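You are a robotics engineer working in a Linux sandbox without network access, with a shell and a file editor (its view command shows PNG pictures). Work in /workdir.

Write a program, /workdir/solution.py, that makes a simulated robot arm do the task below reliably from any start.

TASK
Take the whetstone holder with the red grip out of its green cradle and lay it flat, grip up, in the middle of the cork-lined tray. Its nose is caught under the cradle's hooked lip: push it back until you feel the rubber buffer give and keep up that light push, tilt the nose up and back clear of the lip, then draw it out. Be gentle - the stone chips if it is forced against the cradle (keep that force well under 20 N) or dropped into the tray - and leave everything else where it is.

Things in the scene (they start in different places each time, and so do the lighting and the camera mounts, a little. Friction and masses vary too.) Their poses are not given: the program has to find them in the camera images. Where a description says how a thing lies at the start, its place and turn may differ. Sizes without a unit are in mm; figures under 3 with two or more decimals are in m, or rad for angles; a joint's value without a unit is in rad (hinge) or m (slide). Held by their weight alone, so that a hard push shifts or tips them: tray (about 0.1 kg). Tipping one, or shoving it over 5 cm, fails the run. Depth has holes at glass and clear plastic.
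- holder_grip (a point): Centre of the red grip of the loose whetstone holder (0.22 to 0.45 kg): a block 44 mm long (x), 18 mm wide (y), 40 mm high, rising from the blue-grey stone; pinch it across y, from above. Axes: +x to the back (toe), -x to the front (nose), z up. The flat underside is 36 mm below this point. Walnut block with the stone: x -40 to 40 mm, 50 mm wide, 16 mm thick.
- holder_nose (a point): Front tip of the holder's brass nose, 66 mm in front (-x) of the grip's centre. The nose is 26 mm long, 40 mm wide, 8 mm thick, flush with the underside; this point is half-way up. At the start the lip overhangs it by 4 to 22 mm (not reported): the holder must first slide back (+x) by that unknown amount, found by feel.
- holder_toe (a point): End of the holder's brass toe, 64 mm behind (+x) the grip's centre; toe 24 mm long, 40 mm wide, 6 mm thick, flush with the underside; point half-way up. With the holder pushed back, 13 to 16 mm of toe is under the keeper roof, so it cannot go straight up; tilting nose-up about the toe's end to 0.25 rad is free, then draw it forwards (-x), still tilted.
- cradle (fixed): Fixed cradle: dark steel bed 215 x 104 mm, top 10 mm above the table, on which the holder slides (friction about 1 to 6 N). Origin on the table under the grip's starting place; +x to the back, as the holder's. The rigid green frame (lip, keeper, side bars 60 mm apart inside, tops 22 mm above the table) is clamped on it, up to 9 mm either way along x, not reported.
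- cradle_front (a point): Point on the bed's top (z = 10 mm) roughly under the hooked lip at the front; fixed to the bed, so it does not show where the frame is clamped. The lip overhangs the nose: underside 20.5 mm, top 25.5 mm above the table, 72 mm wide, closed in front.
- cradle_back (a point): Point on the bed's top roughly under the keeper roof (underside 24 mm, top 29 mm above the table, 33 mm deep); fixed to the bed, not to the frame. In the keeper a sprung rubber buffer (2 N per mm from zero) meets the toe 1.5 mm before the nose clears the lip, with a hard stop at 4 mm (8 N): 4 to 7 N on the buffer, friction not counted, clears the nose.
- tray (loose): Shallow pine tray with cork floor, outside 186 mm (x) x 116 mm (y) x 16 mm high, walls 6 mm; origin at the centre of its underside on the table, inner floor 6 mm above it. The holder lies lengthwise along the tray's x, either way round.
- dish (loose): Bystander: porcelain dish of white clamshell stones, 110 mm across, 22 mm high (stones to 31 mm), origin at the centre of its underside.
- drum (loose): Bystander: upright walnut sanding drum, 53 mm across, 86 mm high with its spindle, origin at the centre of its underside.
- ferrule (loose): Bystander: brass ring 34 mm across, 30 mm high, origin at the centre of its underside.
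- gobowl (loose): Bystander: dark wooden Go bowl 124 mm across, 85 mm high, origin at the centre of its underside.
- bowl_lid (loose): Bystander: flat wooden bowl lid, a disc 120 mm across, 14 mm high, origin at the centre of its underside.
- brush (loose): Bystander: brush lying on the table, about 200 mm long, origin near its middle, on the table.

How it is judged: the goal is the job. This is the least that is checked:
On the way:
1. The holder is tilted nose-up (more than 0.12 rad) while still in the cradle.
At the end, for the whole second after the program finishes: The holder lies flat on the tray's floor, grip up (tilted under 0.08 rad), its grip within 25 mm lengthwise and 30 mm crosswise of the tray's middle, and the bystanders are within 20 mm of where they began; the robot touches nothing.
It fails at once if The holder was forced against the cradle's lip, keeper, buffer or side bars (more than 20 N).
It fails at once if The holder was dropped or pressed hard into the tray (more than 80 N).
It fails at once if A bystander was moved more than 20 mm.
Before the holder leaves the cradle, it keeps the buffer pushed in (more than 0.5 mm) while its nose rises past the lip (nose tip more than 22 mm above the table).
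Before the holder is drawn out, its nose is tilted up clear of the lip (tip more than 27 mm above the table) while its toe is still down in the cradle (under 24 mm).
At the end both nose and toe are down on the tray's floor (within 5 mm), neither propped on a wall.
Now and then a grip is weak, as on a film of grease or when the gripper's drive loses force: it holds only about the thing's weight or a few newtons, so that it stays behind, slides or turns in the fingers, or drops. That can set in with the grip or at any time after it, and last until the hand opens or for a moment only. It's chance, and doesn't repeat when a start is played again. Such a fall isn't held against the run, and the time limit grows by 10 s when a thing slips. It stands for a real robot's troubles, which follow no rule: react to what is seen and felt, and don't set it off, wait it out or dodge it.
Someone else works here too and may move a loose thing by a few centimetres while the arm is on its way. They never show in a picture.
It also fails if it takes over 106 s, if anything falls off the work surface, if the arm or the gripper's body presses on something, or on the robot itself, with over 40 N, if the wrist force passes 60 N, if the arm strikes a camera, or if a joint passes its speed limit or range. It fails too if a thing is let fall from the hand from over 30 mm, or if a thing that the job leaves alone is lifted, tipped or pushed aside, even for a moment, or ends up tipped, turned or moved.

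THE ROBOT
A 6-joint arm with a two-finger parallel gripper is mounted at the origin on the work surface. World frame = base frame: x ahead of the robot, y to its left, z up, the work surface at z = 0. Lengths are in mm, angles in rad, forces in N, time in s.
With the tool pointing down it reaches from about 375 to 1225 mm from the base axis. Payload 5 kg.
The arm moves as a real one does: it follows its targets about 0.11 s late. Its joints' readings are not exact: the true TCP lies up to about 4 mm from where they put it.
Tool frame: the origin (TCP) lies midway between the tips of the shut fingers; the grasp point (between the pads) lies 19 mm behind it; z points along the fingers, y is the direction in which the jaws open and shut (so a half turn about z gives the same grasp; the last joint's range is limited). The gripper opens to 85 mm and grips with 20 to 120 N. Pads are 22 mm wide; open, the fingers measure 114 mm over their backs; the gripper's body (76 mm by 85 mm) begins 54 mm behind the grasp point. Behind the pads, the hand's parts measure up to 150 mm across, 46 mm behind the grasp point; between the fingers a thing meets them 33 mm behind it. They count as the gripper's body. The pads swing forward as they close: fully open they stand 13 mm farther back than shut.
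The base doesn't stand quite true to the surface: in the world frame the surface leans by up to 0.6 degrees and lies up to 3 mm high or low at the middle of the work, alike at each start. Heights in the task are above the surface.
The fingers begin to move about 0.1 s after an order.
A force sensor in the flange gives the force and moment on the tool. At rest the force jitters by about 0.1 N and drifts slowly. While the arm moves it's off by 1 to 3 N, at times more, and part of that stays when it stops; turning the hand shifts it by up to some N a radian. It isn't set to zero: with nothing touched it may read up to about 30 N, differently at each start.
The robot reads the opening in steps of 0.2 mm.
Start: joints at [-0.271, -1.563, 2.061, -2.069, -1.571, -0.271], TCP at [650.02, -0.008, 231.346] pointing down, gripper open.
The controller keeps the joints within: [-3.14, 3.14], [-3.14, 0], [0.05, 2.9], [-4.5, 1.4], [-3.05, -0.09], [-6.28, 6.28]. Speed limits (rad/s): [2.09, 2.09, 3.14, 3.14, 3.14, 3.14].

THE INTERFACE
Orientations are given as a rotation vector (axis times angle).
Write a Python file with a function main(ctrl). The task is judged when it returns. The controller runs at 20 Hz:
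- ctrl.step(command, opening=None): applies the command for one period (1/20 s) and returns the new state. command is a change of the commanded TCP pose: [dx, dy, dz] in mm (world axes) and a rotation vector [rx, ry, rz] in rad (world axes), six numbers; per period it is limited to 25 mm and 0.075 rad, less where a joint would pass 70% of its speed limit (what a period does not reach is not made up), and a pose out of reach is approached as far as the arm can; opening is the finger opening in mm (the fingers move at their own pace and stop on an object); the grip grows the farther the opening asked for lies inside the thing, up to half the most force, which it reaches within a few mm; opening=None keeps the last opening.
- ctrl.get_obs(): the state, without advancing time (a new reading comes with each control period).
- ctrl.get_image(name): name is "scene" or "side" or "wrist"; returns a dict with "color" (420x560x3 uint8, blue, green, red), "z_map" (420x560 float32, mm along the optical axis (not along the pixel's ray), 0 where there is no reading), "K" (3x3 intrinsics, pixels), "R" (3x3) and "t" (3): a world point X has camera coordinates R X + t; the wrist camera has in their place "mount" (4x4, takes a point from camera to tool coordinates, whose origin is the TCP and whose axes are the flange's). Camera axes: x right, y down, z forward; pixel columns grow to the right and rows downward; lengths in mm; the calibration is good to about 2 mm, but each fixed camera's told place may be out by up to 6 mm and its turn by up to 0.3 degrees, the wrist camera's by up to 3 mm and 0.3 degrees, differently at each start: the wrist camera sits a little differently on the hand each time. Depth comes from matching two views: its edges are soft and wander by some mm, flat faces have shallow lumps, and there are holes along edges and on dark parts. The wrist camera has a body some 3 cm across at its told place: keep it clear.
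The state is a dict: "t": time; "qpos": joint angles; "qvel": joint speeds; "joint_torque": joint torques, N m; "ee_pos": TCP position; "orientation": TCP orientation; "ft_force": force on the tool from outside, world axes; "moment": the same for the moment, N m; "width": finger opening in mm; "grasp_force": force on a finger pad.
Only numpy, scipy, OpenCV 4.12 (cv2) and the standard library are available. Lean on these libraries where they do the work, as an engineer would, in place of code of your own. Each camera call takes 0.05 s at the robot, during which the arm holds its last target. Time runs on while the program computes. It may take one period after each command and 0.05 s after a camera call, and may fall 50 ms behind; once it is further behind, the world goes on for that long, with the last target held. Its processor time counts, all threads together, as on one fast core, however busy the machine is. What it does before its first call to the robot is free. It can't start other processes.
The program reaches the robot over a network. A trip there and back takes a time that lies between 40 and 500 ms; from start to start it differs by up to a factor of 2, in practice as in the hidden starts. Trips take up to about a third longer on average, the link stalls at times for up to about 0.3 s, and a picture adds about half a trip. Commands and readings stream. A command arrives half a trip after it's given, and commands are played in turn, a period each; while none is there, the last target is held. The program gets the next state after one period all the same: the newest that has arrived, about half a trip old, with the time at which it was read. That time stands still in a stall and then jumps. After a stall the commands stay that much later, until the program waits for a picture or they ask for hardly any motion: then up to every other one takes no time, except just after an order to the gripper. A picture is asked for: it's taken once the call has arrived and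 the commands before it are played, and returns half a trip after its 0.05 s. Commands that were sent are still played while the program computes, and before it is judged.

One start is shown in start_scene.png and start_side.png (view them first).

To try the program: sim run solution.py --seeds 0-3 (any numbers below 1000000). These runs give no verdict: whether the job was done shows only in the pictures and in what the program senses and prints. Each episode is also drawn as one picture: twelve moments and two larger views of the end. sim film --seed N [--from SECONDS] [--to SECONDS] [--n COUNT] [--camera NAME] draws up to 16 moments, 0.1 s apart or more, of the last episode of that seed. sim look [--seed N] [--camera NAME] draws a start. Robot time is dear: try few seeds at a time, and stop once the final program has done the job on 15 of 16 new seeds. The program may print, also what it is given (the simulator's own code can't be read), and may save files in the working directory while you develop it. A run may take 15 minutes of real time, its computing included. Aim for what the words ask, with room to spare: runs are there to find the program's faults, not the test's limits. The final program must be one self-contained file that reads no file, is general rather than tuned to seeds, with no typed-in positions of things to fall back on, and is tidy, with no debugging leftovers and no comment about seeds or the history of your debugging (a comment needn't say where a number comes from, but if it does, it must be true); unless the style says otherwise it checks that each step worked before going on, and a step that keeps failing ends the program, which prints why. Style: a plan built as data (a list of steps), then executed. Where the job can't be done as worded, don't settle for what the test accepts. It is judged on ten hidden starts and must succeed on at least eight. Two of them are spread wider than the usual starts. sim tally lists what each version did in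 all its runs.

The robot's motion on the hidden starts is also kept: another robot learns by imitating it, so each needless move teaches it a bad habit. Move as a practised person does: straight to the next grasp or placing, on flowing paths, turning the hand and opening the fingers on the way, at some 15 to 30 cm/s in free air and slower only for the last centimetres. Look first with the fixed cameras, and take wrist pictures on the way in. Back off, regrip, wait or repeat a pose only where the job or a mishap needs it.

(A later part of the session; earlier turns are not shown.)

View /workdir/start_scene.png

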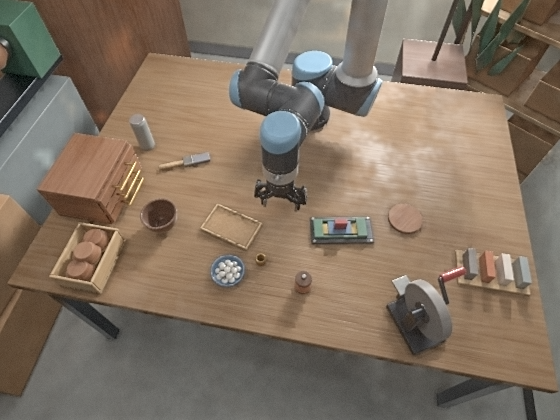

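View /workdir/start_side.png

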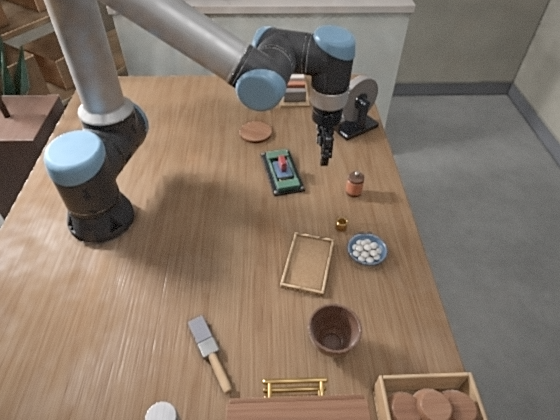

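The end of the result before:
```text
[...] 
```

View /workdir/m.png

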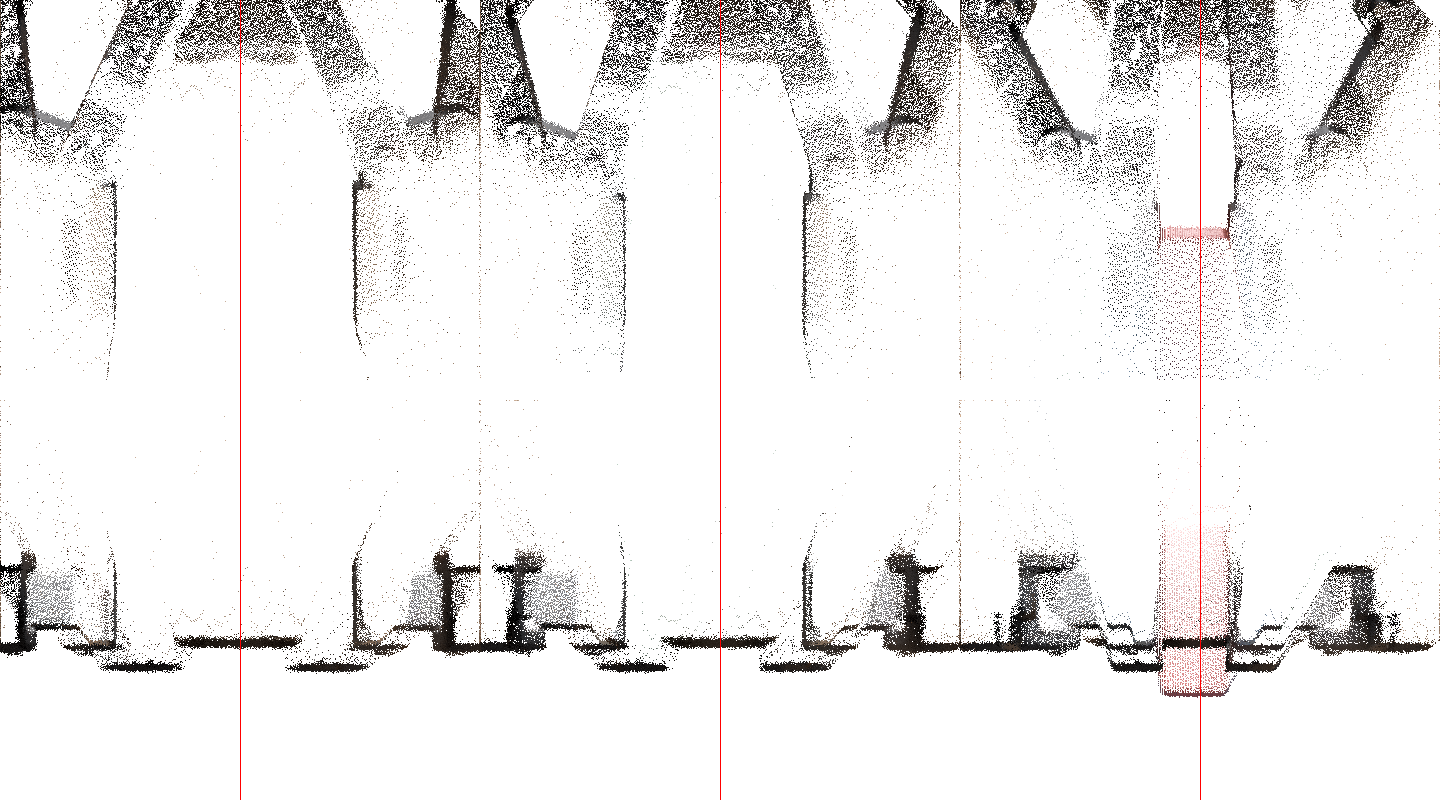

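```bash
cd /workdir; cat > solution.py <<'E'
"""Take the whetstone holder out of its cradle and lay it in the middle of the tray.

The job is the list of steps PLAN at the end of this file. Each step checks its own result;
after a failed one the holder is let go, found again and gripped afresh.
Lengths are in mm, angles in rad, forces in N. Poses are 4x4 matrices.
"""
from collections import Counter, deque, namedtuple

import cv2
import numpy as np
from scipy.optimize import least_squares
from scipy.spatial.transform import Rotation

cv2.setNumThreads(1)

# Holder frame: origin at the grip's centre, +x to the toe. Boxes are (low, high) corners.
# Nose and toe are modelled alike; the cradle tells which is which.
HOLDER_BOXES = np.array([[(-22, -9, -20), (22, 9, 20)],
                         [(-40, -25, -36), (40, 25, -20)],
                         [(-65, -20, -36), (65, 20, -29)]], float)
GRIP_WIDTH, GRIP_TOP, UNDERSIDE = 18.0, 20.0, -36.0
TOE_EDGE = np.array([64.0, 0.0, -30.0])     # upper end edge, which bears on the buffer
NOSE_TIP = np.array([-66.0, 0.0, -32.0])
HOLDER_WEIGHT = 3.3                         # middle of the given range

# Cradle frame: origin on the bed under the lip's edge, +x to the keeper.
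BED_TOP, LIP_TOP, ROOF_UNDERSIDE = 10.0, 15.5, 14.0
KEEPER_EDGE, BUFFER_FACE, FRAME_LENGTH = 116.5, 128.5, 181.5
FRAME_BOXES = np.array([[(-32, -36, 0), (0, 36, LIP_TOP)],
                        [(KEEPER_EDGE, -36, 0), (KEEPER_EDGE + 33, 36, 19)],
                        [(0, 30, 0), (KEEPER_EDGE, 36, 12)],
                        [(0, -36, 0), (KEEPER_EDGE, -30, 12)]], float)
BUFFER_RATE = 2.0                           # N/mm

# Tray frame: origin in the middle of its floor, x lengthwise.
TRAY_SIZE, TRAY_FLOOR = np.array([186.0, 116.0]), 6.0

# The robot.
PERIOD = 0.05
SPEED, TURN_SPEED, RAMP_TIME = 280.0, 1.3, 0.55
ARM_STIFFNESS = 18.0                        # N/mm, measured at the TCP
SENSOR_LEVER = 0.29                         # m, measured from the force sensor to the toe
OPEN, SHUT = 50.0, 5.0
FIRM_GRIP = 35.0

# The way the job is done.
GRIP_DEPTH = 12.0                           # TCP below the grip's centre
HOVER = 80.0                                # TCP above its gripping place, for a wrist picture
UNLOAD = 1.2                                # takes the weight off the bed, so friction hides nothing
PUSH_FORCE = 5.5
TILT = 0.21
CARRY_HEIGHT = 50.0
MAX_FAILURES = 4

CELL = 4.0                                  # of the fixed cameras' maps
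REACH = np.array([[250.0, -600.0], [1050.0, 600.0]])
X, Y, Z = np.eye(3)


class StepFailed(Exception):
    """A step did not bring about what it should."""


def require(condition, reason):
    if not condition:
        raise StepFailed(reason)


# ---------------------------------------------------------------- poses

def pose(position=(0, 0, 0), rotvec=(0, 0, 0)):
    result = np.eye(4)
    result[:3, :3] = Rotation.from_rotvec(rotvec).as_matrix()
    result[:3, 3] = position
    return result


def pose_from_axes(position, x_axis, z_axis):
    z_axis = z_axis / np.linalg.norm(z_axis)
    y_axis = np.cross(z_axis, x_axis)
    y_axis /= np.linalg.norm(y_axis)
    result = pose(position)
    result[:3, :3] = np.column_stack([np.cross(y_axis, z_axis), y_axis, z_axis])
    return result


def apply(frame, points):
    return points @ frame[:3, :3].T + frame[:3, 3]


def shifted(frame, offset):
    return pose(offset) @ frame


def turned(frame, rotvec, centre):
    return pose(centre, rotvec) @ pose(-centre) @ frame


def facing(frame, direction):
    """The frame or its half turn about z, whichever has x along the direction."""
    return frame if frame[:3, 0] @ direction >= 0 else frame @ pose(rotvec=np.pi * Z)


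def turn_between(start, end):
    return Rotation.from_matrix(end[:3, :3] @ start[:3, :3].T).as_rotvec()


def lean(frame, base):
    return np.arccos(np.clip(frame[:3, 2] @ base[:3, 2], -1, 1))


def heading(angle):
    return np.array([np.cos(angle), np.sin(angle), 0.0])


inv, norm = np.linalg.inv, np.linalg.norm
HAND_ON_GRIP = pose(-GRIP_DEPTH * Z, np.pi * X)     # tool pose in the holder frame


# ---------------------------------------------------------------- perception

class View:
    """One picture as a cloud of world points; `usable` marks those with a depth."""

    def __init__(self, image, camera, stride=1):
        self.depth, self.K, self.camera = image["z_map"], image["K"], camera
        depth = self.depth[::stride, ::stride]
        rows, cols = np.indices(depth.shape, np.float32) * stride
        rays = np.dstack([cols, rows, np.ones_like(depth)]) * depth[..., None]
        to_world = camera.copy()
        to_world[:3, :3] = camera[:3, :3] @ inv(self.K)
        self.points = cv2.transform(rays, to_world[:3])
        self.colour = image["color"][::stride, ::stride]
        self.usable = depth > 0

    def level(self, mask):
        """Find the table among the masked points, and each point's height above it."""
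        points = self.points[mask & self.usable & (abs(self.points[..., 2]) < 20)]
        require(len(points) > 500, "the table is not in view")
        points = points[::len(points) // 3000 + 1]
        terms = np.c_[points[:, :2], np.ones(len(points))]
        plane = np.array([0, 0, np.percentile(points[:, 2], 35)])
        for band in (6, 4, 3, 3):
            near = abs(points[:, 2] - terms @ plane) < band
            plane = np.linalg.lstsq(terms[near], points[near, 2], rcond=None)[0]
        self.table = pose_from_axes(plane[2] * Z, X, np.array([-plane[0], -plane[1], 1]))
        self.height = cv2.transform(self.points, inv(self.table)[2:3]).reshape(self.usable.shape)

    def on_table(self, xy, angle, height):
        """The level pose at a height above the table."""
        up = self.table[:3, 2]
        ground = self.table[2, 3] - np.dot(up[:2], xy) / up[2]
        return pose_from_axes([*xy, ground + height], heading(angle), up)

    def shows(self, points):
        """Shares of the points that the picture confirms, and that it sees straight through."""
        local = apply(inv(self.camera), points)
        cols, rows = np.rint((local @ self.K.T)[:, :2] / local[:, 2:]).astype(int).T
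        inside = (cols >= 0) & (cols < self.depth.shape[1]) & (rows >= 0) & (rows < self.depth.shape[0])
        beyond = self.depth[rows[inside], cols[inside]] - local[inside, 2]
        return np.sum(abs(beyond) < 2.5) / len(points), np.sum(beyond > 2.5) / len(points)


def fixed_view(image):
    to_camera = pose(image["t"])
    to_camera[:3, :3] = image["R"]
    view = View(image, inv(to_camera))
    view.usable &= cv2.inRange(view.points, (*REACH[0], -30), (*REACH[1], 150)) > 0
    view.level(view.usable)
    return view


def wrist_view(image, tool, width, side_error):
    """A wrist picture, with the hand's own points left out."""
    view = View(image, tool @ pose(-side_error * Y) @ image["mount"], stride=2)
    view.in_tool = cv2.transform(view.points, inv(tool)[:3])
    x, y, z = np.moveaxis(view.in_tool, 2, 0)
    fingers = (abs(y) > width / 2 - 1.5) & (abs(y) < 85) & (abs(x) < 28) & (z < 4)
    view.usable &= ~fingers & ~((z < -48) & (abs(x) < 50))
    view.level(view.usable)
    return view


def camera_side_error(image, width):
    """How far the told mount is out along tool y: the open pads must appear symmetric."""
    view = View(image, image["mount"])
    x, y, z = view.points[view.usable].T
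    y = y[(abs(x) < 10) & (z > -42) & (z < -18)]
    pads = [y[abs(y - side * width / 2) < 5] for side in (-1, 1)]
    return np.mean([np.median(pad) for pad in pads]) if min(map(len, pads)) > 30 else 0.0


def box_distance(points, boxes):
    """Signed distance of each point from a union of boxes."""
    gaps = abs(points[:, None] - boxes.mean(axis=1)) - (boxes[:, 1] - boxes[:, 0]) / 2
    return (norm(np.maximum(gaps, 0), axis=2) + np.minimum(gaps.max(axis=2), 0)).min(axis=1)


def fit_boxes(points, boxes, frame, free=range(6)):
    """Refine the pose of a body of boxes on the points near it, in the free pose components."""
    def moved(values):
        change = np.zeros(6)
        change[list(free)] = values
        return pose(change[:3], change[3:] / 50)

    low, high = boxes[:, 0].min(axis=0) - 10, boxes[:, 1].max(axis=0) + 10
    local = apply(inv(frame), points)
    points = points[np.all((local > low) & (local < high), axis=1)]
    for band in (5.0, 2.0):
        local = apply(inv(frame), points)
        local = local[abs(box_distance(local, boxes)) < band]
        if len(local) < 50:
            break
        local = local[::len(local) // 1200 + 1]
        fit = least_squares(lambda v: box_distance(apply(inv(moved(v)), local), boxes),
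                            np.zeros(len(free)), loss="soft_l1", f_scale=0.5, ftol=1e-3, max_nfev=10)
        frame = frame @ moved(fit.x)
    return frame


def top_face(box, margin=3.0):
    """A grid of points on a box's top."""
    xs, ys = np.meshgrid(*(np.linspace(box[0, i] + margin, box[1, i] - margin, 9) for i in (0, 1)))
    return np.c_[xs.ravel(), ys.ravel(), np.full(xs.size, box[1, 2])]


def enclosing_rectangle(xy):
    """Centre, length, width and direction of the least rectangle round the points."""
    centre, sides, degrees = cv2.minAreaRect(np.float32(xy))
    return np.array(centre), max(sides), min(sides), np.radians(degrees + 90 * (sides[1] > sides[0]))


def blobs(mask, least):
    """The mask's connected parts of some size, largest first."""
    count, labels, stats, _ = cv2.connectedComponentsWithStats(np.uint8(mask))
    areas = stats[:, cv2.CC_STAT_AREA]
    return [labels == i for i in sorted(range(1, count), key=lambda i: -areas[i]) if areas[i] >= least]


def holder_from_grip(view, grip_points):
    """The holder's pose if these points are its grip, else None."""
    a, b, c = grip_points[np.random.default_rng(0).integers(len(grip_points), size=(3, 150))]
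    normals = np.cross(b - a, c - a)
    normals /= norm(normals, axis=1, keepdims=True) + 1e-9
    on_plane = abs(grip_points @ normals.T - np.sum(a * normals, axis=1)) < 1.2
    top = grip_points[on_plane[:, np.argmax(on_plane.sum(axis=0) * (abs(normals[:, 2]) > 0.7))]]
    if len(top) < 30:
        return None
    normal = np.linalg.svd(top - top.mean(axis=0), full_matrices=False)[2][2]
    plane = pose_from_axes(top.mean(axis=0), X, normal * np.sign(normal[2]))
    centre, length, width, angle = enclosing_rectangle(apply(inv(plane), top)[:, :2])
    if not (25 < length < 55 and width < 27):
        return None
    holder = fit_boxes(view.points[view.usable], HOLDER_BOXES, plane @ pose([*centre, -GRIP_TOP], angle * Z))
    grip, stone = (view.shows(apply(holder, top_face(box))) for box in HOLDER_BOXES[:2])
    return holder if grip[0] > 0.5 and stone[0] > 0.12 and max(grip[1], stone[1]) < 0.15 else None


def find_holder(view):
    """The holder standing anywhere in a wrist view, or None."""
    for blob in blobs(view.usable & (view.height > 44), 40):
        holder = holder_from_grip(view, view.points[blob])
        if holder is not None:
            return holder
    return None


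def find_holder_in_hand(view):
    x, y, z = np.moveaxis(view.in_tool, 2, 0)
    between = view.points[view.usable & (abs(y) < GRIP_WIDTH / 2) & (abs(x) < 48) & (z < 0)]
    return holder_from_grip(view, between) if len(between) > 40 else None


def find_frame(view, holder):
    """The cradle's pose from a wrist view of the holder lying in it, or None."""
    points = view.points[view.usable & (view.height > 20.5) & (view.height < 33)]
    points = points[box_distance(apply(inv(holder), points), HOLDER_BOXES) > 2.5]
    angle = np.arctan2(holder[1, 0], holder[0, 0])
    found = []
    for turn in (0, np.pi):
        bed = view.on_table(holder[:2, 3], angle + turn, BED_TOP)
        x, y, _ = apply(inv(bed), points).T
        lip = x[(abs(y) < 20) & (x < -42) & (x > -95)]
        if len(lip) > 30:
            frame = fit_boxes(points, FRAME_BOXES, bed @ pose(np.percentile(lip, 98) * X), free=(0, 1, 5))
            ends = [view.shows(apply(frame, top_face(box)))[0] for box in FRAME_BOXES[:2]]
            found.append((sum(ends), frame))
    match, frame = max(found, key=lambda item: item[0], default=(0, None))
    return frame if match > 1.1 else None


def raster(view, values, corner, shape, cell):
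    """Mean of the values per cell of the table, NaN where nothing is seen. Rows run along y."""
    cols, rows = np.floor((view.points[view.usable][:, :2] - corner) / cell).astype(int).T
    inside = (cols >= 0) & (cols < shape[1]) & (rows >= 0) & (rows < shape[0])
    index, size = (rows * shape[1] + cols)[inside], shape[0] * shape[1]
    count = np.bincount(index, minlength=size)
    total = np.bincount(index, values[view.usable][inside], size)
    return np.float32(total / np.where(count, count, np.nan)).reshape(shape)


def table_map(view, values):
    return raster(view, values, REACH[0], np.int32((REACH[1] - REACH[0]) / CELL)[::-1], CELL)


def map_points(mask):
    return (np.argwhere(mask)[:, ::-1] + 0.5) * CELL + REACH[0]


def locate_cradle(views):
    """Rough middle and direction of the green frame, from the fixed cameras."""
    green = False
    for view in views:
        b, g, r = cv2.split(np.float32(view.colour))
        is_green = (g > 1.08 * r) & (g > 1.03 * b) & (view.height > 12) & (view.height < 40)
        green = green | (table_map(view, is_green) > 0.4)
    for blob in blobs(cv2.dilate(np.uint8(green), np.ones((9, 9))), 200):
        centre, length, width, angle = enclosing_rectangle(map_points(blob & green))
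        if abs(length - FRAME_LENGTH) < 45 and 45 < width < 120:
            return views[0].on_table(centre, angle, BED_TOP)
    raise StepFailed("the green cradle is not in sight")


def locate_holder(views):
    """Rough place of the red grip on its blue-grey stone, from the fixed cameras."""
    red = blue = False
    for view in views:
        b, g, r = cv2.split(np.float32(view.colour))
        low = (view.height > 5) & (view.height < 95)
        red = red | (table_map(view, low & (r > 1.35 * g) & (b > 0.88 * g)) > 0.4)
        blue = blue | (table_map(view, low & (b > 1.15 * r) & (b > g)) > 0.4)
    red &= cv2.dilate(np.uint8(blue), np.ones((11, 11))) > 0
    found = blobs(cv2.dilate(np.uint8(red), np.ones((3, 3))), 30)
    require(found, "the holder is not in sight")
    return map_points(found[0]).mean(axis=0)


def match_tray(heights, corner, cell, angles):
    """Best (score, centre, angle) of a floor within a rim with bare table round it."""
    def votes(low, high):
        return np.where(np.isnan(heights), 0, np.where((heights > low) & (heights < high), 1, -1))

    def box_sum(layer, margin):
        size = np.int32((TRAY_SIZE + 2 * margin) / cell / 2) * 2 + 1
        return cv2.boxFilter(layer, -1, tuple(size), normalize=False, borderType=cv2.BORDER_CONSTANT)

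    floor, rim, table = 0.5 * votes(3, 9.5), 2.0 * votes(9, 20), votes(-10, 3.5)
    layers = [(floor - rim, -7), (rim - table, 1), (table, 12)]
    layers = [(np.float32(layer), margin) for layer, margin in layers]
    side = int(np.hypot(*heights.shape))
    middle = (np.array(heights.shape[::-1]) - 1) / 2
    best = (-np.inf, None, None)
    for angle in angles:
        warp = cv2.getRotationMatrix2D(tuple(middle), np.degrees(angle), 1)
        warp[:, 2] += (side - 1) / 2 - middle
        score = sum(box_sum(cv2.warpAffine(layer, warp, (side, side), flags=cv2.INTER_NEAREST), margin)
                    for layer, margin in layers)
        _, peak, _, place = cv2.minMaxLoc(score)
        if peak > best[0]:
            best = (peak, corner + (cv2.invertAffineTransform(warp) @ [*place, 1] + 0.5) * cell, angle)
    return best[0] * cell ** 2 / TRAY_SIZE.prod(), best[1], best[2]


def find_tray(view, near, cell):
    """The tray's pose within some centimetres of where it was, or None."""
    corner, cells = near[:2, 3] - 180, int(360 / cell)
    heights = raster(view, view.height, corner, (cells, cells), cell)
    angle = np.arctan2(near[1, 0], near[0, 0])
    _, _, angle = match_tray(heights, corner, cell, angle + np.linspace(-0.6, 0.6, 13))
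    score, centre, angle = match_tray(heights, corner, cell, angle + np.linspace(-0.06, 0.06, 7))
    return view.on_table(centre, angle, TRAY_FLOOR) if score > 0.2 else None


def locate_tray(views, heights):
    score, centre, angle = match_tray(heights, REACH[0], CELL, np.linspace(0, np.pi, 24, endpoint=False))
    require(score > 0.2, "the tray is not in sight")
    return views[0].on_table(centre, angle, TRAY_FLOOR)


# ---------------------------------------------------------------- motion

Leg = namedtuple("Leg", "goal speed overlap turn_speed", defaults=(SPEED, 0.0, TURN_SPEED))
Leg.__doc__ = "A move to a pose; it starts while `overlap` of the leg before is still to go."


def progress(time, cruise):
    """Share of a move done after a time, with cosine ramps. It takes `cruise` at full speed."""
    ramp = min(RAMP_TIME, np.sqrt(cruise * RAMP_TIME))
    body = max(cruise, ramp)

    def ramped(t):
        rising = np.clip(t, 0, ramp)
        return rising / 2 - ramp / (2 * np.pi) * np.sin(np.pi * rising / ramp) + max(t - ramp, 0)

    return (ramped(time) - ramped(time - body)) / body


def path(start, legs, pivot):
    """Poses, one per period, along overlapping legs. Turns are about the local point `pivot`."""
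    parts, before, begin, duration, end = [], start, 0.0, 0.0, 0.0
    for leg in legs:
        shift, turn = apply(leg.goal, pivot) - apply(before, pivot), turn_between(before, leg.goal)
        cruise = max(norm(shift) / leg.speed, norm(turn) / leg.turn_speed, 0.02)
        begin += duration * (1 - leg.overlap)
        duration = cruise + RAMP_TIME if cruise > RAMP_TIME else 2 * np.sqrt(cruise * RAMP_TIME)
        parts.append((begin, cruise, shift, turn))
        before, end = leg.goal, max(end, begin + duration)
    for time in np.arange(1, np.ceil(end / PERIOD) + 1) * PERIOD:
        frame = start
        for begin, cruise, shift, turn in parts:
            share = progress(time - begin, cruise)
            frame = shifted(turned(frame, share * turn, apply(frame, pivot)), share * shift)
        yield frame


class Arm:
    """Streams tool poses to the controller and keeps the latest readings."""

    def __init__(self, ctrl):
        self.ctrl = ctrl
        self.recent = deque([ctrl.get_obs()], maxlen=5)
        self.target = self.tool
        self.last_command = np.zeros(6)

    @property
    def state(self):
        return self.recent[-1]

    @property
    def tool(self):
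        return pose(self.state["ee_pos"], self.state["orientation"])

    def steady(self, key):
        return np.median([state[key] for state in self.recent], axis=0)

    def send(self, target, opening=None):
        self.last_command = np.r_[target[:3, 3] - self.target[:3, 3], turn_between(self.target, target)]
        self.recent.append(self.ctrl.step(self.last_command, opening))
        self.target = target

    def hold(self, periods, opening=None):
        for _ in range(periods):
            self.send(self.target, opening)

    def wait_for(self, condition, seconds):
        for _ in range(int(seconds / PERIOD)):
            if condition():
                break
            self.hold(1)
        return condition()

    def move(self, legs, opening=None):
        for target in path(self.target, legs, np.zeros(3)):
            self.send(target, opening)

    def brake(self):
        command = self.last_command
        for share in (0.75, 0.5, 0.25):
            frame = turned(self.target, share * command[3:], self.target[:3, 3])
            self.send(shifted(frame, share * command[:3]))

    def picture(self, name):
        image = self.ctrl.get_image(name)
        self.recent.append(self.ctrl.get_obs())
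        return image

    def still_picture(self):
        """A wrist picture taken once the arm has caught up, so that its pose is known."""
        self.hold(3)
        image = self.picture("wrist")
        if norm(self.tool[:3, 3] - self.target[:3, 3]) > 1.0:
            self.wait_for(lambda: norm(self.tool[:3, 3] - self.target[:3, 3]) < 0.6, 0.6)
            image = self.picture("wrist")
        return image


# ---------------------------------------------------------------- the job

class Job:
    """What is known about the scene, and the steps that act on it."""

    def __init__(self, ctrl):
        self.arm = Arm(ctrl)
        self.heights = None         # map of the table from the fixed cameras
        self.table = self.tray = self.cradle = self.holder = None
        self.in_hand = None         # the holder's pose in the tool frame while it is gripped
        self.side_error = None
        self.free_moment = None     # wrist moment with nothing touched
        self.lost = False

    # -- looking

    def fixed_views(self):
        images = [self.arm.picture(name) for name in ("scene", "side")]
        return [fixed_view(image) for image in images]

    def wrist_view(self, image):
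        width = self.arm.state["width"]
        if self.side_error is None:
            self.side_error = camera_side_error(image, width)
        view = wrist_view(image, self.arm.tool, width, self.side_error)
        self.table = view.table
        return view

    def measure_in_hand(self, view):
        """Update where the holder sits in the fingers; return how far it has slid and turned."""
        expected = self.arm.tool @ self.in_hand
        seen = find_holder_in_hand(view)
        require(seen is not None, "the holder is not seen in the fingers")
        self.holder = facing(seen, expected[:3, 0])
        self.in_hand = inv(self.arm.tool) @ self.holder
        return norm(self.holder[:3, 3] - expected[:3, 3]), norm(turn_between(expected, self.holder))

    def in_cradle_frame(self, holder):
        """Nose tip, toe edge and nose-up tilt in the cradle's frame."""
        local = facing(inv(self.cradle) @ holder, X)
        return apply(local, NOSE_TIP), apply(local, TOE_EDGE), -np.arcsin(local[2, 0])

    def is_caught(self):
        """Whether the holder lies in the cradle under the lip or the keeper."""
        nose, toe, _ = self.in_cradle_frame(self.holder)
        in_well = max(abs(nose[1]), abs(toe[1])) < 20 and 90 < toe[0] < BUFFER_FACE + 8
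        return in_well and toe[2] < ROOF_UNDERSIDE and (toe[0] > KEEPER_EDGE - 3 or nose[2] < LIP_TOP)

    def is_placed(self):
        x, y, z = apply(inv(self.tray) @ self.holder, UNDERSIDE * Z)
        along = abs(self.holder[:3, 0] @ self.tray[:3, 0]) > np.cos(0.2)
        return along and abs(x) < 15 and abs(y) < 18 and abs(z) < 3 and lean(self.holder, self.tray) < 0.04

    # -- feeling

    def check_grip(self):
        state = self.arm.state
        if state["width"] < GRIP_WIDTH - 4:
            self.holder, self.in_hand = self.arm.tool @ self.in_hand, None
            raise StepFailed("the holder has slipped out of the fingers")

    def check_firm_grip(self):
        self.check_grip()
        require(self.arm.state["grasp_force"] > FIRM_GRIP, "the grip has gone weak")

    def push_force(self):
        """Force against the toe, from the wrist moment, which is far steadier than the force."""
        moment = (self.arm.state["moment"] - self.free_moment) @ self.cradle[:3, 1]
        overhang = self.arm.tool[:3, 2] @ self.cradle[:3, 0]
        return moment / SENSOR_LEVER - HOLDER_WEIGHT * overhang

    # -- moving

    def held_target(self):
        return self.arm.target @ self.in_hand

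    def send_holder(self, holder):
        self.arm.send(holder @ inv(self.in_hand))

    def hand_on(self, holder):
        """The gripping pose that needs the lesser turn of the hand."""
        return facing(holder, self.arm.target[:3, 0]) @ HAND_ON_GRIP

    def tilted_about_toe(self, holder, angle):
        return turned(holder, angle * self.cradle[:3, 1], apply(holder, TOE_EDGE))

    def clear_height(self, start, end):
        """Height at which the holder passes over whatever stands between two poses."""
        tall = cv2.medianBlur(np.nan_to_num(self.heights), 3)
        standing = tall > CARRY_HEIGHT - 20
        places, tops = map_points(standing), tall[standing]
        others = norm(places - start[:2, 3], axis=1) > 55
        way = end[:2, 3] - start[:2, 3]
        along = np.clip((places - start[:2, 3]) @ way / max(way @ way, 1), 0, 1)
        near = norm(places - start[:2, 3] - along[:, None] * way, axis=1) < 85
        return max(CARRY_HEIGHT, tops[near & others].max(initial=0) + 20)

    # -- the steps

    def survey(self):
        views = self.fixed_views()
        self.heights = np.fmin(*(table_map(view, view.height) for view in views))
        self.table = views[0].table
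        self.tray = locate_tray(views, self.heights)
        self.holder = locate_cradle(views) @ pose(-UNDERSIDE * Z)
        self.holder = facing(self.holder, self.tray[:3, 3] - self.holder[:3, 3])
        return f"cradle near {np.round(self.holder[:2, 3])}, tray near {np.round(self.tray[:2, 3])}"

    def look_at_holder(self):
        if self.lost:
            self.holder[:2, 3] = locate_holder(self.fixed_views())
        for _ in range(3):
            # The camera leads the way to the tray; later the hand keeps the turn it has.
            ahead = self.holder[:3, 0] if self.cradle is None else self.arm.target[:3, 0]
            place = np.array([*self.holder[:2, 3], self.table[2, 3]])
            place[2] += BED_TOP - UNDERSIDE - self.table[:2, 2] @ place[:2]
            hover = pose_from_axes(place + HOVER * Z, facing(self.holder, ahead)[:3, 0], Z) @ HAND_ON_GRIP
            legs = [Leg(hover)]
            if self.arm.target[2, 3] < hover[2, 3] - 20:
                rise = (hover[2, 3] - self.arm.target[2, 3]) * Z
                legs = [Leg(shifted(self.arm.target, rise)), Leg(hover, overlap=0.45)]
            self.arm.move(legs, OPEN)
            view = self.wrist_view(self.arm.still_picture())
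            seen = find_holder(view)
            self.lost = seen is None
            require(not self.lost, "no upright holder is seen under the hand")
            self.holder = seen
            if norm(seen[:2, 3] - hover[:2, 3]) < 45:
                break
        if self.cradle is None:
            self.cradle = find_frame(view, seen)
            require(self.cradle is not None, "the cradle's lip and keeper are not seen")
        else:
            tray = find_tray(view, self.tray, 2.5)
            self.tray = self.tray if tray is None else tray
        nose, _, tilt = self.in_cradle_frame(seen)
        if self.is_caught():
            return f"in the cradle, nose {-nose[0]:.1f} mm past the lip's edge, tilt {tilt:.3f}"
        return f"free at {np.round(seen[:3, 3])}, leaning {lean(seen, self.table):.3f}"

    def grip(self):
        arm, hand = self.arm, self.hand_on(self.holder)
        require(lean(self.holder, self.table) < 0.7, "the holder lies too steeply to be gripped")
        above = shifted(hand, (arm.target[2, 3] - hand[2, 3]) * self.holder[:3, 2])
        far = norm(above[:3, 3] - arm.target[:3, 3]) > 14 or norm(turn_between(arm.target, hand)) > 0.15
        arm.move([Leg(above), Leg(hand, overlap=0.4 if far else 1.0)])
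        self.free_moment = arm.steady("moment")
        arm.hold(1, SHUT)
        self.update_tray(fixed_view(arm.picture("side")))       # while the fingers close
        firm = arm.wait_for(lambda: arm.state["grasp_force"] > FIRM_GRIP, 0.8)
        require(abs(arm.state["width"] - GRIP_WIDTH) < 3, "the fingers did not close on the grip")
        require(firm, "the grip is weak")
        self.holder = facing(self.holder, self.cradle[:3, 0])
        self.in_hand = inv(hand) @ self.holder
        return f"width {arm.state['width']:.1f} mm, {arm.state['grasp_force']:.0f} N"

    def update_tray(self, view):
        """Take in what has been moved since the survey."""
        view.usable &= norm(view.points[..., :2] - self.arm.target[:2, 3], axis=2) > 110
        heights = table_map(view, view.height)
        self.heights = np.where(np.isnan(heights), self.heights, heights)
        tray = find_tray(view, self.tray, CELL)
        self.tray = self.tray if tray is None else tray

    def push_onto_buffer(self):
        """Slide back just off the bed, briskly as far as the way was seen free, then by feel."""
        arm, (back, left, up) = self.arm, self.cradle[:3, :3].T
        local = inv(self.cradle) @ self.held_target()
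        square = turned(self.held_target(), -np.arctan2(local[1, 0], local[0, 0]) * up, self.holder[:3, 3])
        square = shifted(square, UNLOAD * up - local[1, 3] * left)
        for holder in path(self.held_target(), [Leg(square, 20, turn_speed=0.3)], np.zeros(3)):
            self.send_holder(holder)
        gap = BUFFER_FACE - self.in_cradle_frame(square)[1][0]
        expected = gap + PUSH_FORCE / BUFFER_RATE
        sent = speed = peak = 0.0
        dragging = 0
        for _ in range(int(7 / PERIOD)):
            self.check_firm_grip()
            force = self.push_force()
            travel = (arm.tool @ self.in_hand - square)[:3, 3] @ back
            peak = max(peak, force)
            dragging = dragging + 1 if force > 2 and travel < gap - 2 else 0
            require(dragging < 6, "the holder drags before it reaches the buffer")
            require(force > peak - 2 and travel < expected + 2.5, "the holder stays behind in the fingers")
            if force > PUSH_FORCE - 0.8:
                require(travel > expected - 1.8, "the holder is stopped short of the buffer")
                return f"{force:.1f} N after {travel:.1f} mm, where the camera foretold {gap + force / BUFFER_RATE:.1f}"
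            # However late the reading is, this goal is never past the wanted squeeze.
            goal = travel + (PUSH_FORCE - force) / BUFFER_RATE + PUSH_FORCE / ARM_STIFFNESS
            goal = max(goal, gap) if force < 2 else goal
            speed = min(speed + 6, 30, 6 * (goal - sent)) if goal > sent else 0.0
            sent += speed * PERIOD
            self.send_holder(shifted(square, sent * back))
        raise StepFailed("the buffer was not felt")

    def tilt_nose_up(self):
        """Turn about the toe's end while keeping up the push, and see that the nose is clear."""
        start = self.held_target()
        goal = self.tilted_about_toe(start, TILT - self.in_cradle_frame(start)[2])
        goal = shifted(goal, 0.5 * self.cradle[:3, 2])
        trim, forces = 0.0, []
        for holder in path(start, [Leg(goal, turn_speed=0.25)], TOE_EDGE):
            self.check_firm_grip()
            forces.append(self.push_force())
            require(forces[-1] > 3.0, "the push on the buffer was lost")
            require(forces[-1] < 9.5, "the holder jams in the cradle")
            trim = np.clip(trim + 0.8 * PERIOD * (PUSH_FORCE - forces[-1]) / BUFFER_RATE, -1, 1)
            self.send_holder(shifted(holder, trim * self.cradle[:3, 0]))
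        slid, swung = self.measure_in_hand(self.wrist_view(self.arm.picture("wrist")))
        require(slid < 3 and swung < 0.05, f"the holder has slipped by {slid:.1f} mm and {swung:.2f} rad")
        nose, toe, tilt = self.in_cradle_frame(self.held_target())
        require(nose[2] > LIP_TOP + 10 and toe[2] < ROOF_UNDERSIDE - 3, "the nose is not clear of the lip")
        return (f"tilt {tilt:.3f}, nose {nose[2] + BED_TOP:.1f} and toe {toe[2] + BED_TOP:.1f} mm high, push "
                f"{min(forces):.1f} to {max(forces):.1f} N, slip {slid:.1f} mm and {swung:.3f} rad")

    def carry_to_tray(self):
        """Draw the toe out from under the keeper, lift and level off over the tray, in one sweep."""
        start = free = self.held_target()
        legs = []
        if self.is_caught():
            back, _, up = self.cradle[:3, :3].T
            draw = self.in_cradle_frame(start)[1][0] - (KEEPER_EDGE - 8)
            free = shifted(start, draw * (0.16 * up - back))
            legs.append(Leg(free, 60))
        height = self.clear_height(start, self.tray)
        ends = apply(inv(self.table) @ free, np.array([(-66, 0, UNDERSIDE), (66, 0, UNDERSIDE)]))
        legs.append(Leg(shifted(free, max(height - ends[:, 2].min(), 0) * Z), 180, overlap=0.3))
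        over = facing(self.tray, start[:3, 0]) @ pose((height - TRAY_FLOOR - UNDERSIDE) * Z)
        legs.append(Leg(over, overlap=0.45 if height == CARRY_HEIGHT else 0.25))
        rest = self.arm.steady("ft_force")
        for holder in path(start, legs, TOE_EDGE):
            self.send_holder(holder)
            if self.arm.state["width"] < GRIP_WIDTH - 4:
                self.arm.brake()
            self.check_grip()
            require(norm(self.arm.state["ft_force"] - rest) < 16, "the holder has struck something")
        return f"at {height:.0f} mm"

    def look_at_tray(self):
        for _ in range(3):
            image = self.arm.still_picture()
            self.check_grip()
            view = self.wrist_view(image)
            slid, swung = self.measure_in_hand(view)
            view.usable &= view.height < 30
            tray = find_tray(view, self.tray, 2.5)
            if tray is None:
                views = self.fixed_views()
                tray = locate_tray(views, np.fmin(*(table_map(each, each.height) for each in views)))
                moved = np.inf
            else:
                moved = norm(tray[:2, 3] - self.tray[:2, 3])
            self.tray = tray
            if moved < 45:
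                return f"{moved:.0f} mm from where expected; slip {slid:.1f} mm and {swung:.3f} rad"
            self.arm.move([Leg(shifted(self.arm.target, [*(tray - self.holder)[:2, 3], 0]))])
        raise StepFailed("the tray is not seen under the hand")

    def lower_into_tray(self):
        arm, start, up = self.arm, self.held_target(), self.tray[:3, 2]
        down = facing(self.tray, start[:3, 0]) @ pose((0.8 - UNDERSIDE) * Z)
        above = shifted(down, (start[2, 3] - down[2, 3]) * up)
        far = norm(above[:3, 3] - start[:3, 3]) > 12 or norm(turn_between(start, down)) > 0.1
        rest = arm.steady("ft_force") @ up

        def support():
            return arm.state["ft_force"] @ up - rest

        for holder in path(start, [Leg(above), Leg(down, 90, overlap=0.4 if far else 1.0)], np.zeros(3)):
            self.check_grip()
            if support() > 8:
                break
            self.send_holder(holder)
        for _ in range(int(3 / PERIOD)):
            self.check_grip()
            reached, sent = ((frame - down)[:3, 3] @ up for frame in (arm.tool @ self.in_hand, self.held_target()))
            if support() > 8 or (support() > 3 and reached < 2):
                require(reached < 4, "the holder has met something above the tray's floor")
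                return f"floor felt with {support():.1f} N, {reached + 0.8:+.1f} mm from where it was seen"
            require(reached > -5, "the tray's floor was not felt")
            arm.send(shifted(arm.target, -np.clip(sent - reached + 0.7, 0, 0.2) * up))
        raise StepFailed("the tray's floor was not felt")

    def release(self):
        arm = self.arm
        self.holder, self.in_hand = arm.tool @ self.in_hand, None
        arm.hold(5, OPEN)
        arm.move([Leg(arm.target @ pose(-HOVER * Z))])
        view = self.wrist_view(arm.still_picture())
        seen, tray = find_holder(view), find_tray(view, self.tray, 2.5)
        require(seen is not None and tray is not None, "holder and tray are not both seen")
        self.holder, self.tray = seen, tray
        x, y, z = apply(inv(tray) @ seen, UNDERSIDE * Z)
        result = f"({x:.1f}, {y:.1f}) mm off the middle, {z:.1f} mm off the floor, leaning {lean(seen, tray):.3f}"
        require(self.is_placed(), "the holder lies " + result)
        return result

    def let_go(self):
        """After a failed step: set the holder down if it is still held, and open the hand."""
        arm = self.arm
        if self.in_hand is not None:
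            try:
                self.set_down()
            except StepFailed as reason:
                print(f"while setting down: {reason}")
            self.in_hand = None
        if arm.state["width"] < OPEN - 5:
            arm.hold(5, OPEN)

    def set_down(self):
        arm = self.arm
        self.measure_in_hand(self.wrist_view(arm.still_picture()))
        if self.is_caught():
            _, toe, tilt = self.in_cradle_frame(self.holder)
            excess = tilt - LIP_TOP / toe[0] - 0.02
            if excess > 0:
                start = self.held_target()
                goal = self.tilted_about_toe(start, -excess)
                for holder in path(start, [Leg(goal, turn_speed=0.25)], TOE_EDGE):
                    self.send_holder(holder)
            return
        rest = arm.steady("ft_force")[2]
        while apply(inv(self.table) @ arm.tool @ self.in_hand, UNDERSIDE * Z)[2] > 0:
            self.check_grip()
            if abs(arm.state["ft_force"][2] - rest) > 3 or arm.target[2, 3] < arm.tool[2, 3] - 4:
                break
            arm.send(shifted(arm.target, -np.clip((arm.target - arm.tool)[2, 3] + 1.5, 0, 0.3) * Z))


# ---------------------------------------------------------------- the plan

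Step = namedtuple("Step", "name action resume_at only_if", defaults=(None,))


def to_be_placed(job):
    return job.in_hand is not None or not job.is_placed()


PLAN = [
    Step("survey", Job.survey, resume_at="survey"),
    Step("look at holder", Job.look_at_holder, resume_at="look at holder"),
    Step("grip", Job.grip, resume_at="look at holder", only_if=to_be_placed),
    Step("push onto buffer", Job.push_onto_buffer, resume_at="look at holder", only_if=Job.is_caught),
    Step("tilt nose up", Job.tilt_nose_up, resume_at="look at holder", only_if=Job.is_caught),
    Step("carry to tray", Job.carry_to_tray, resume_at="look at holder", only_if=to_be_placed),
    Step("look at tray", Job.look_at_tray, resume_at="look at holder", only_if=to_be_placed),
    Step("lower into tray", Job.lower_into_tray, resume_at="look at holder", only_if=to_be_placed),
    Step("release", Job.release, resume_at="look at holder", only_if=to_be_placed),
]


def execute(plan, job):
    names = [step.name for step in plan]
    failures = Counter()
    index = 0
    while index < len(plan):
        step = plan[index]
        index += 1
        if step.only_if and not step.only_if(job):
            continue
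        try:
            result = step.action(job)
            print(f"{job.arm.state['t']:5.1f} s  {step.name}: {result}")
        except StepFailed as reason:
            print(f"{job.arm.state['t']:5.1f} s  {step.name} FAILED: {reason}")
            failures[step.name] += 1
            job.let_go()
            if failures[step.name] >= MAX_FAILURES:
                print(f"Giving up: '{step.name}' failed {MAX_FAILURES} times; last because {reason}.")
                return
            index = names.index(step.resume_at)
    print("Done: the holder lies in the tray.")


def main(ctrl):
    execute(PLAN, Job(ctrl))
E
cat > t1.py <<'E'
import pickle,time,numpy as np,solution as S
np.set_printoptions(precision=2,suppress=True)
for s in(1,2,3,4):
    d=pickle.load(open(f'data/s{s}.pkl','rb'));t=time.process_time()
    V=[S.fixed_view(d[n]) for n in('scene','side')];H=np.fmin(*(S.table_map(v,v.height) for v in V));t1=time.process_time()
    m=S.match_tray(H,S.REACH[0],S.CELL,np.linspace(0,np.pi,24,endpoint=False));t2=time.process_time();c=S.locate_cradle(V);t3=time.process_time()
    tr=S.locate_tray(V,H);t4=time.process_time();f=S.find_tray(V[1],tr,4.);t5=time.process_time()
    print(s,m,c[:3,3],np.arctan2(c[1,0],c[0,0]),S.locate_holder(V),f[:3,3],np.arctan2(f[1,0],f[0,0]),'T',np.diff([t,t1,t2,t3,t4,t5]))
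    print([S.match_tray(S.table_map(v,v.height),S.REACH[0],S.CELL,np.linspace(0,np.pi,24,endpoint=False)) for v in V])
    r,c_=((m[1]-S.REACH[0])/4).astype(int)[::-1];H2=H.copy();H2[r-28:r+28,c_-24:c_+24]=np.nan;print(' 2nd',S.match_tray(H2,S.REACH[0],S.CELL,np.linspace(0,np.pi,24,endpoint=False)))
d=pickle.load(open('data/b_17627.pkl','rb'))
for k in('w1','w2','w3','w4'):
    im=d[k];o=im['obs'];T=S.pose(o['ee_pos'],o['orientation']);t=time.process_time()
    if k in('w1','w2'): e=S.camera_side_error(im,o['width']);print('side',e)
    v=S.wrist_view(im,T,o['width'],e)
    h=S.find_holder(v) if k in('w1','w2') else S.find_holder_in_hand(v);t1=time.process_time()
    if k in('w1','w2'): f=S.find_frame(v,h);print('frame',f[:3,3],f[:3,0])
    l=S.facing(S.inv(f)@h,S.X);print(k,l[:3,3],S.turn_between(np.eye(4),l)*1000,S.apply(l,S.NOSE_TIP),(S.inv(T)@h)[:3,3],t1-t,time.process_time()-t1)
E
OMP_NUM_THREADS=1 OPENBLAS_NUM_THREADS=1 python3 t1.py
```

```text
1 (np.float64(0.5354097144975899), array([ 448.97, -155.26]), np.float64(1.308996938995747)) [471.84 276.2    7.29] 1.801906060596222 [462.5  269.18] [ 448.97 -155.26    2.86] 1.3090069847752728 T [0.04 0.04 0.02 0.03 0.01]
[(np.float64(0.15943641082684465), array([ 448.97, -155.26]), np.float64(1.308996938995747)), (np.float64(0.5910270671116055), array([ 448.97, -155.26]), np.float64(1.308996938995747))]
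 2nd (np.float64(0.22543566926214312), array([ 448., -210.]), np.float64(0.0))
2 (np.float64(0.39080459770114945), array([ 656.81, -203.16]), np.float64(1.832595714594046)) [617.8  210.07   8.32] 1.2404987301322934 [605.8  212.41] [ 660.61 -201.89    5.08] 1.8926471751761282 T [0.02 0.03 0.01 0.03 0.01]
[(np.float64(0.41379310344827586), array([ 650.65, -205.39]), np.float64(1.9634954084936205)), (np.float64(0.5283648498331479), array([ 660.68, -202.12]), np.float64(1.832595714594046))]
 2nd (np.float64(0.22543566926214312), array([ 652., -258.]), np.float64(0.0))
3 (np.float64(0.5024100852799407), array([ 545.57, -226.3 ]), np.float64(1.4398966328953218)) [452.93 216.92   6.51] 1.6421074535875817 [449.41 204.66] [ 549.52 -226.91    1.08] 1.4198995770707272 T [0.02 0.03 0.01 0.03 0.01]
[(np.float64(0.38116425658138675), array([ 545.05, -230.27]), np.float64(1.4398966328953218)), (np.float64(0.6218020022246941), array([ 550.06, -222.86]), np.float64(1.4398966328953218))]
 2nd (np.float64(0.2328513162773452), array([ 540., -282.]), np.float64(0.0))
Traceback (most recent call last):
  File "/workdir/t1.py", line 6, in <module>
    m=S.match_tray(H,S.REACH[0],S.CELL,np.linspace(0,np.pi,24,endpoint=False));t2=time.process_time();c=S.locate_cradle(V);t3=time.process_time()
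                                                                                                        ~~~~~~~~~~~~~~~^^^
  File "/workdir/solution.py", line 321, in locate_cradle
    raise StepFailed("the green cradle is not in sight")
solution.StepFailed: the green cradle is not in sight
```

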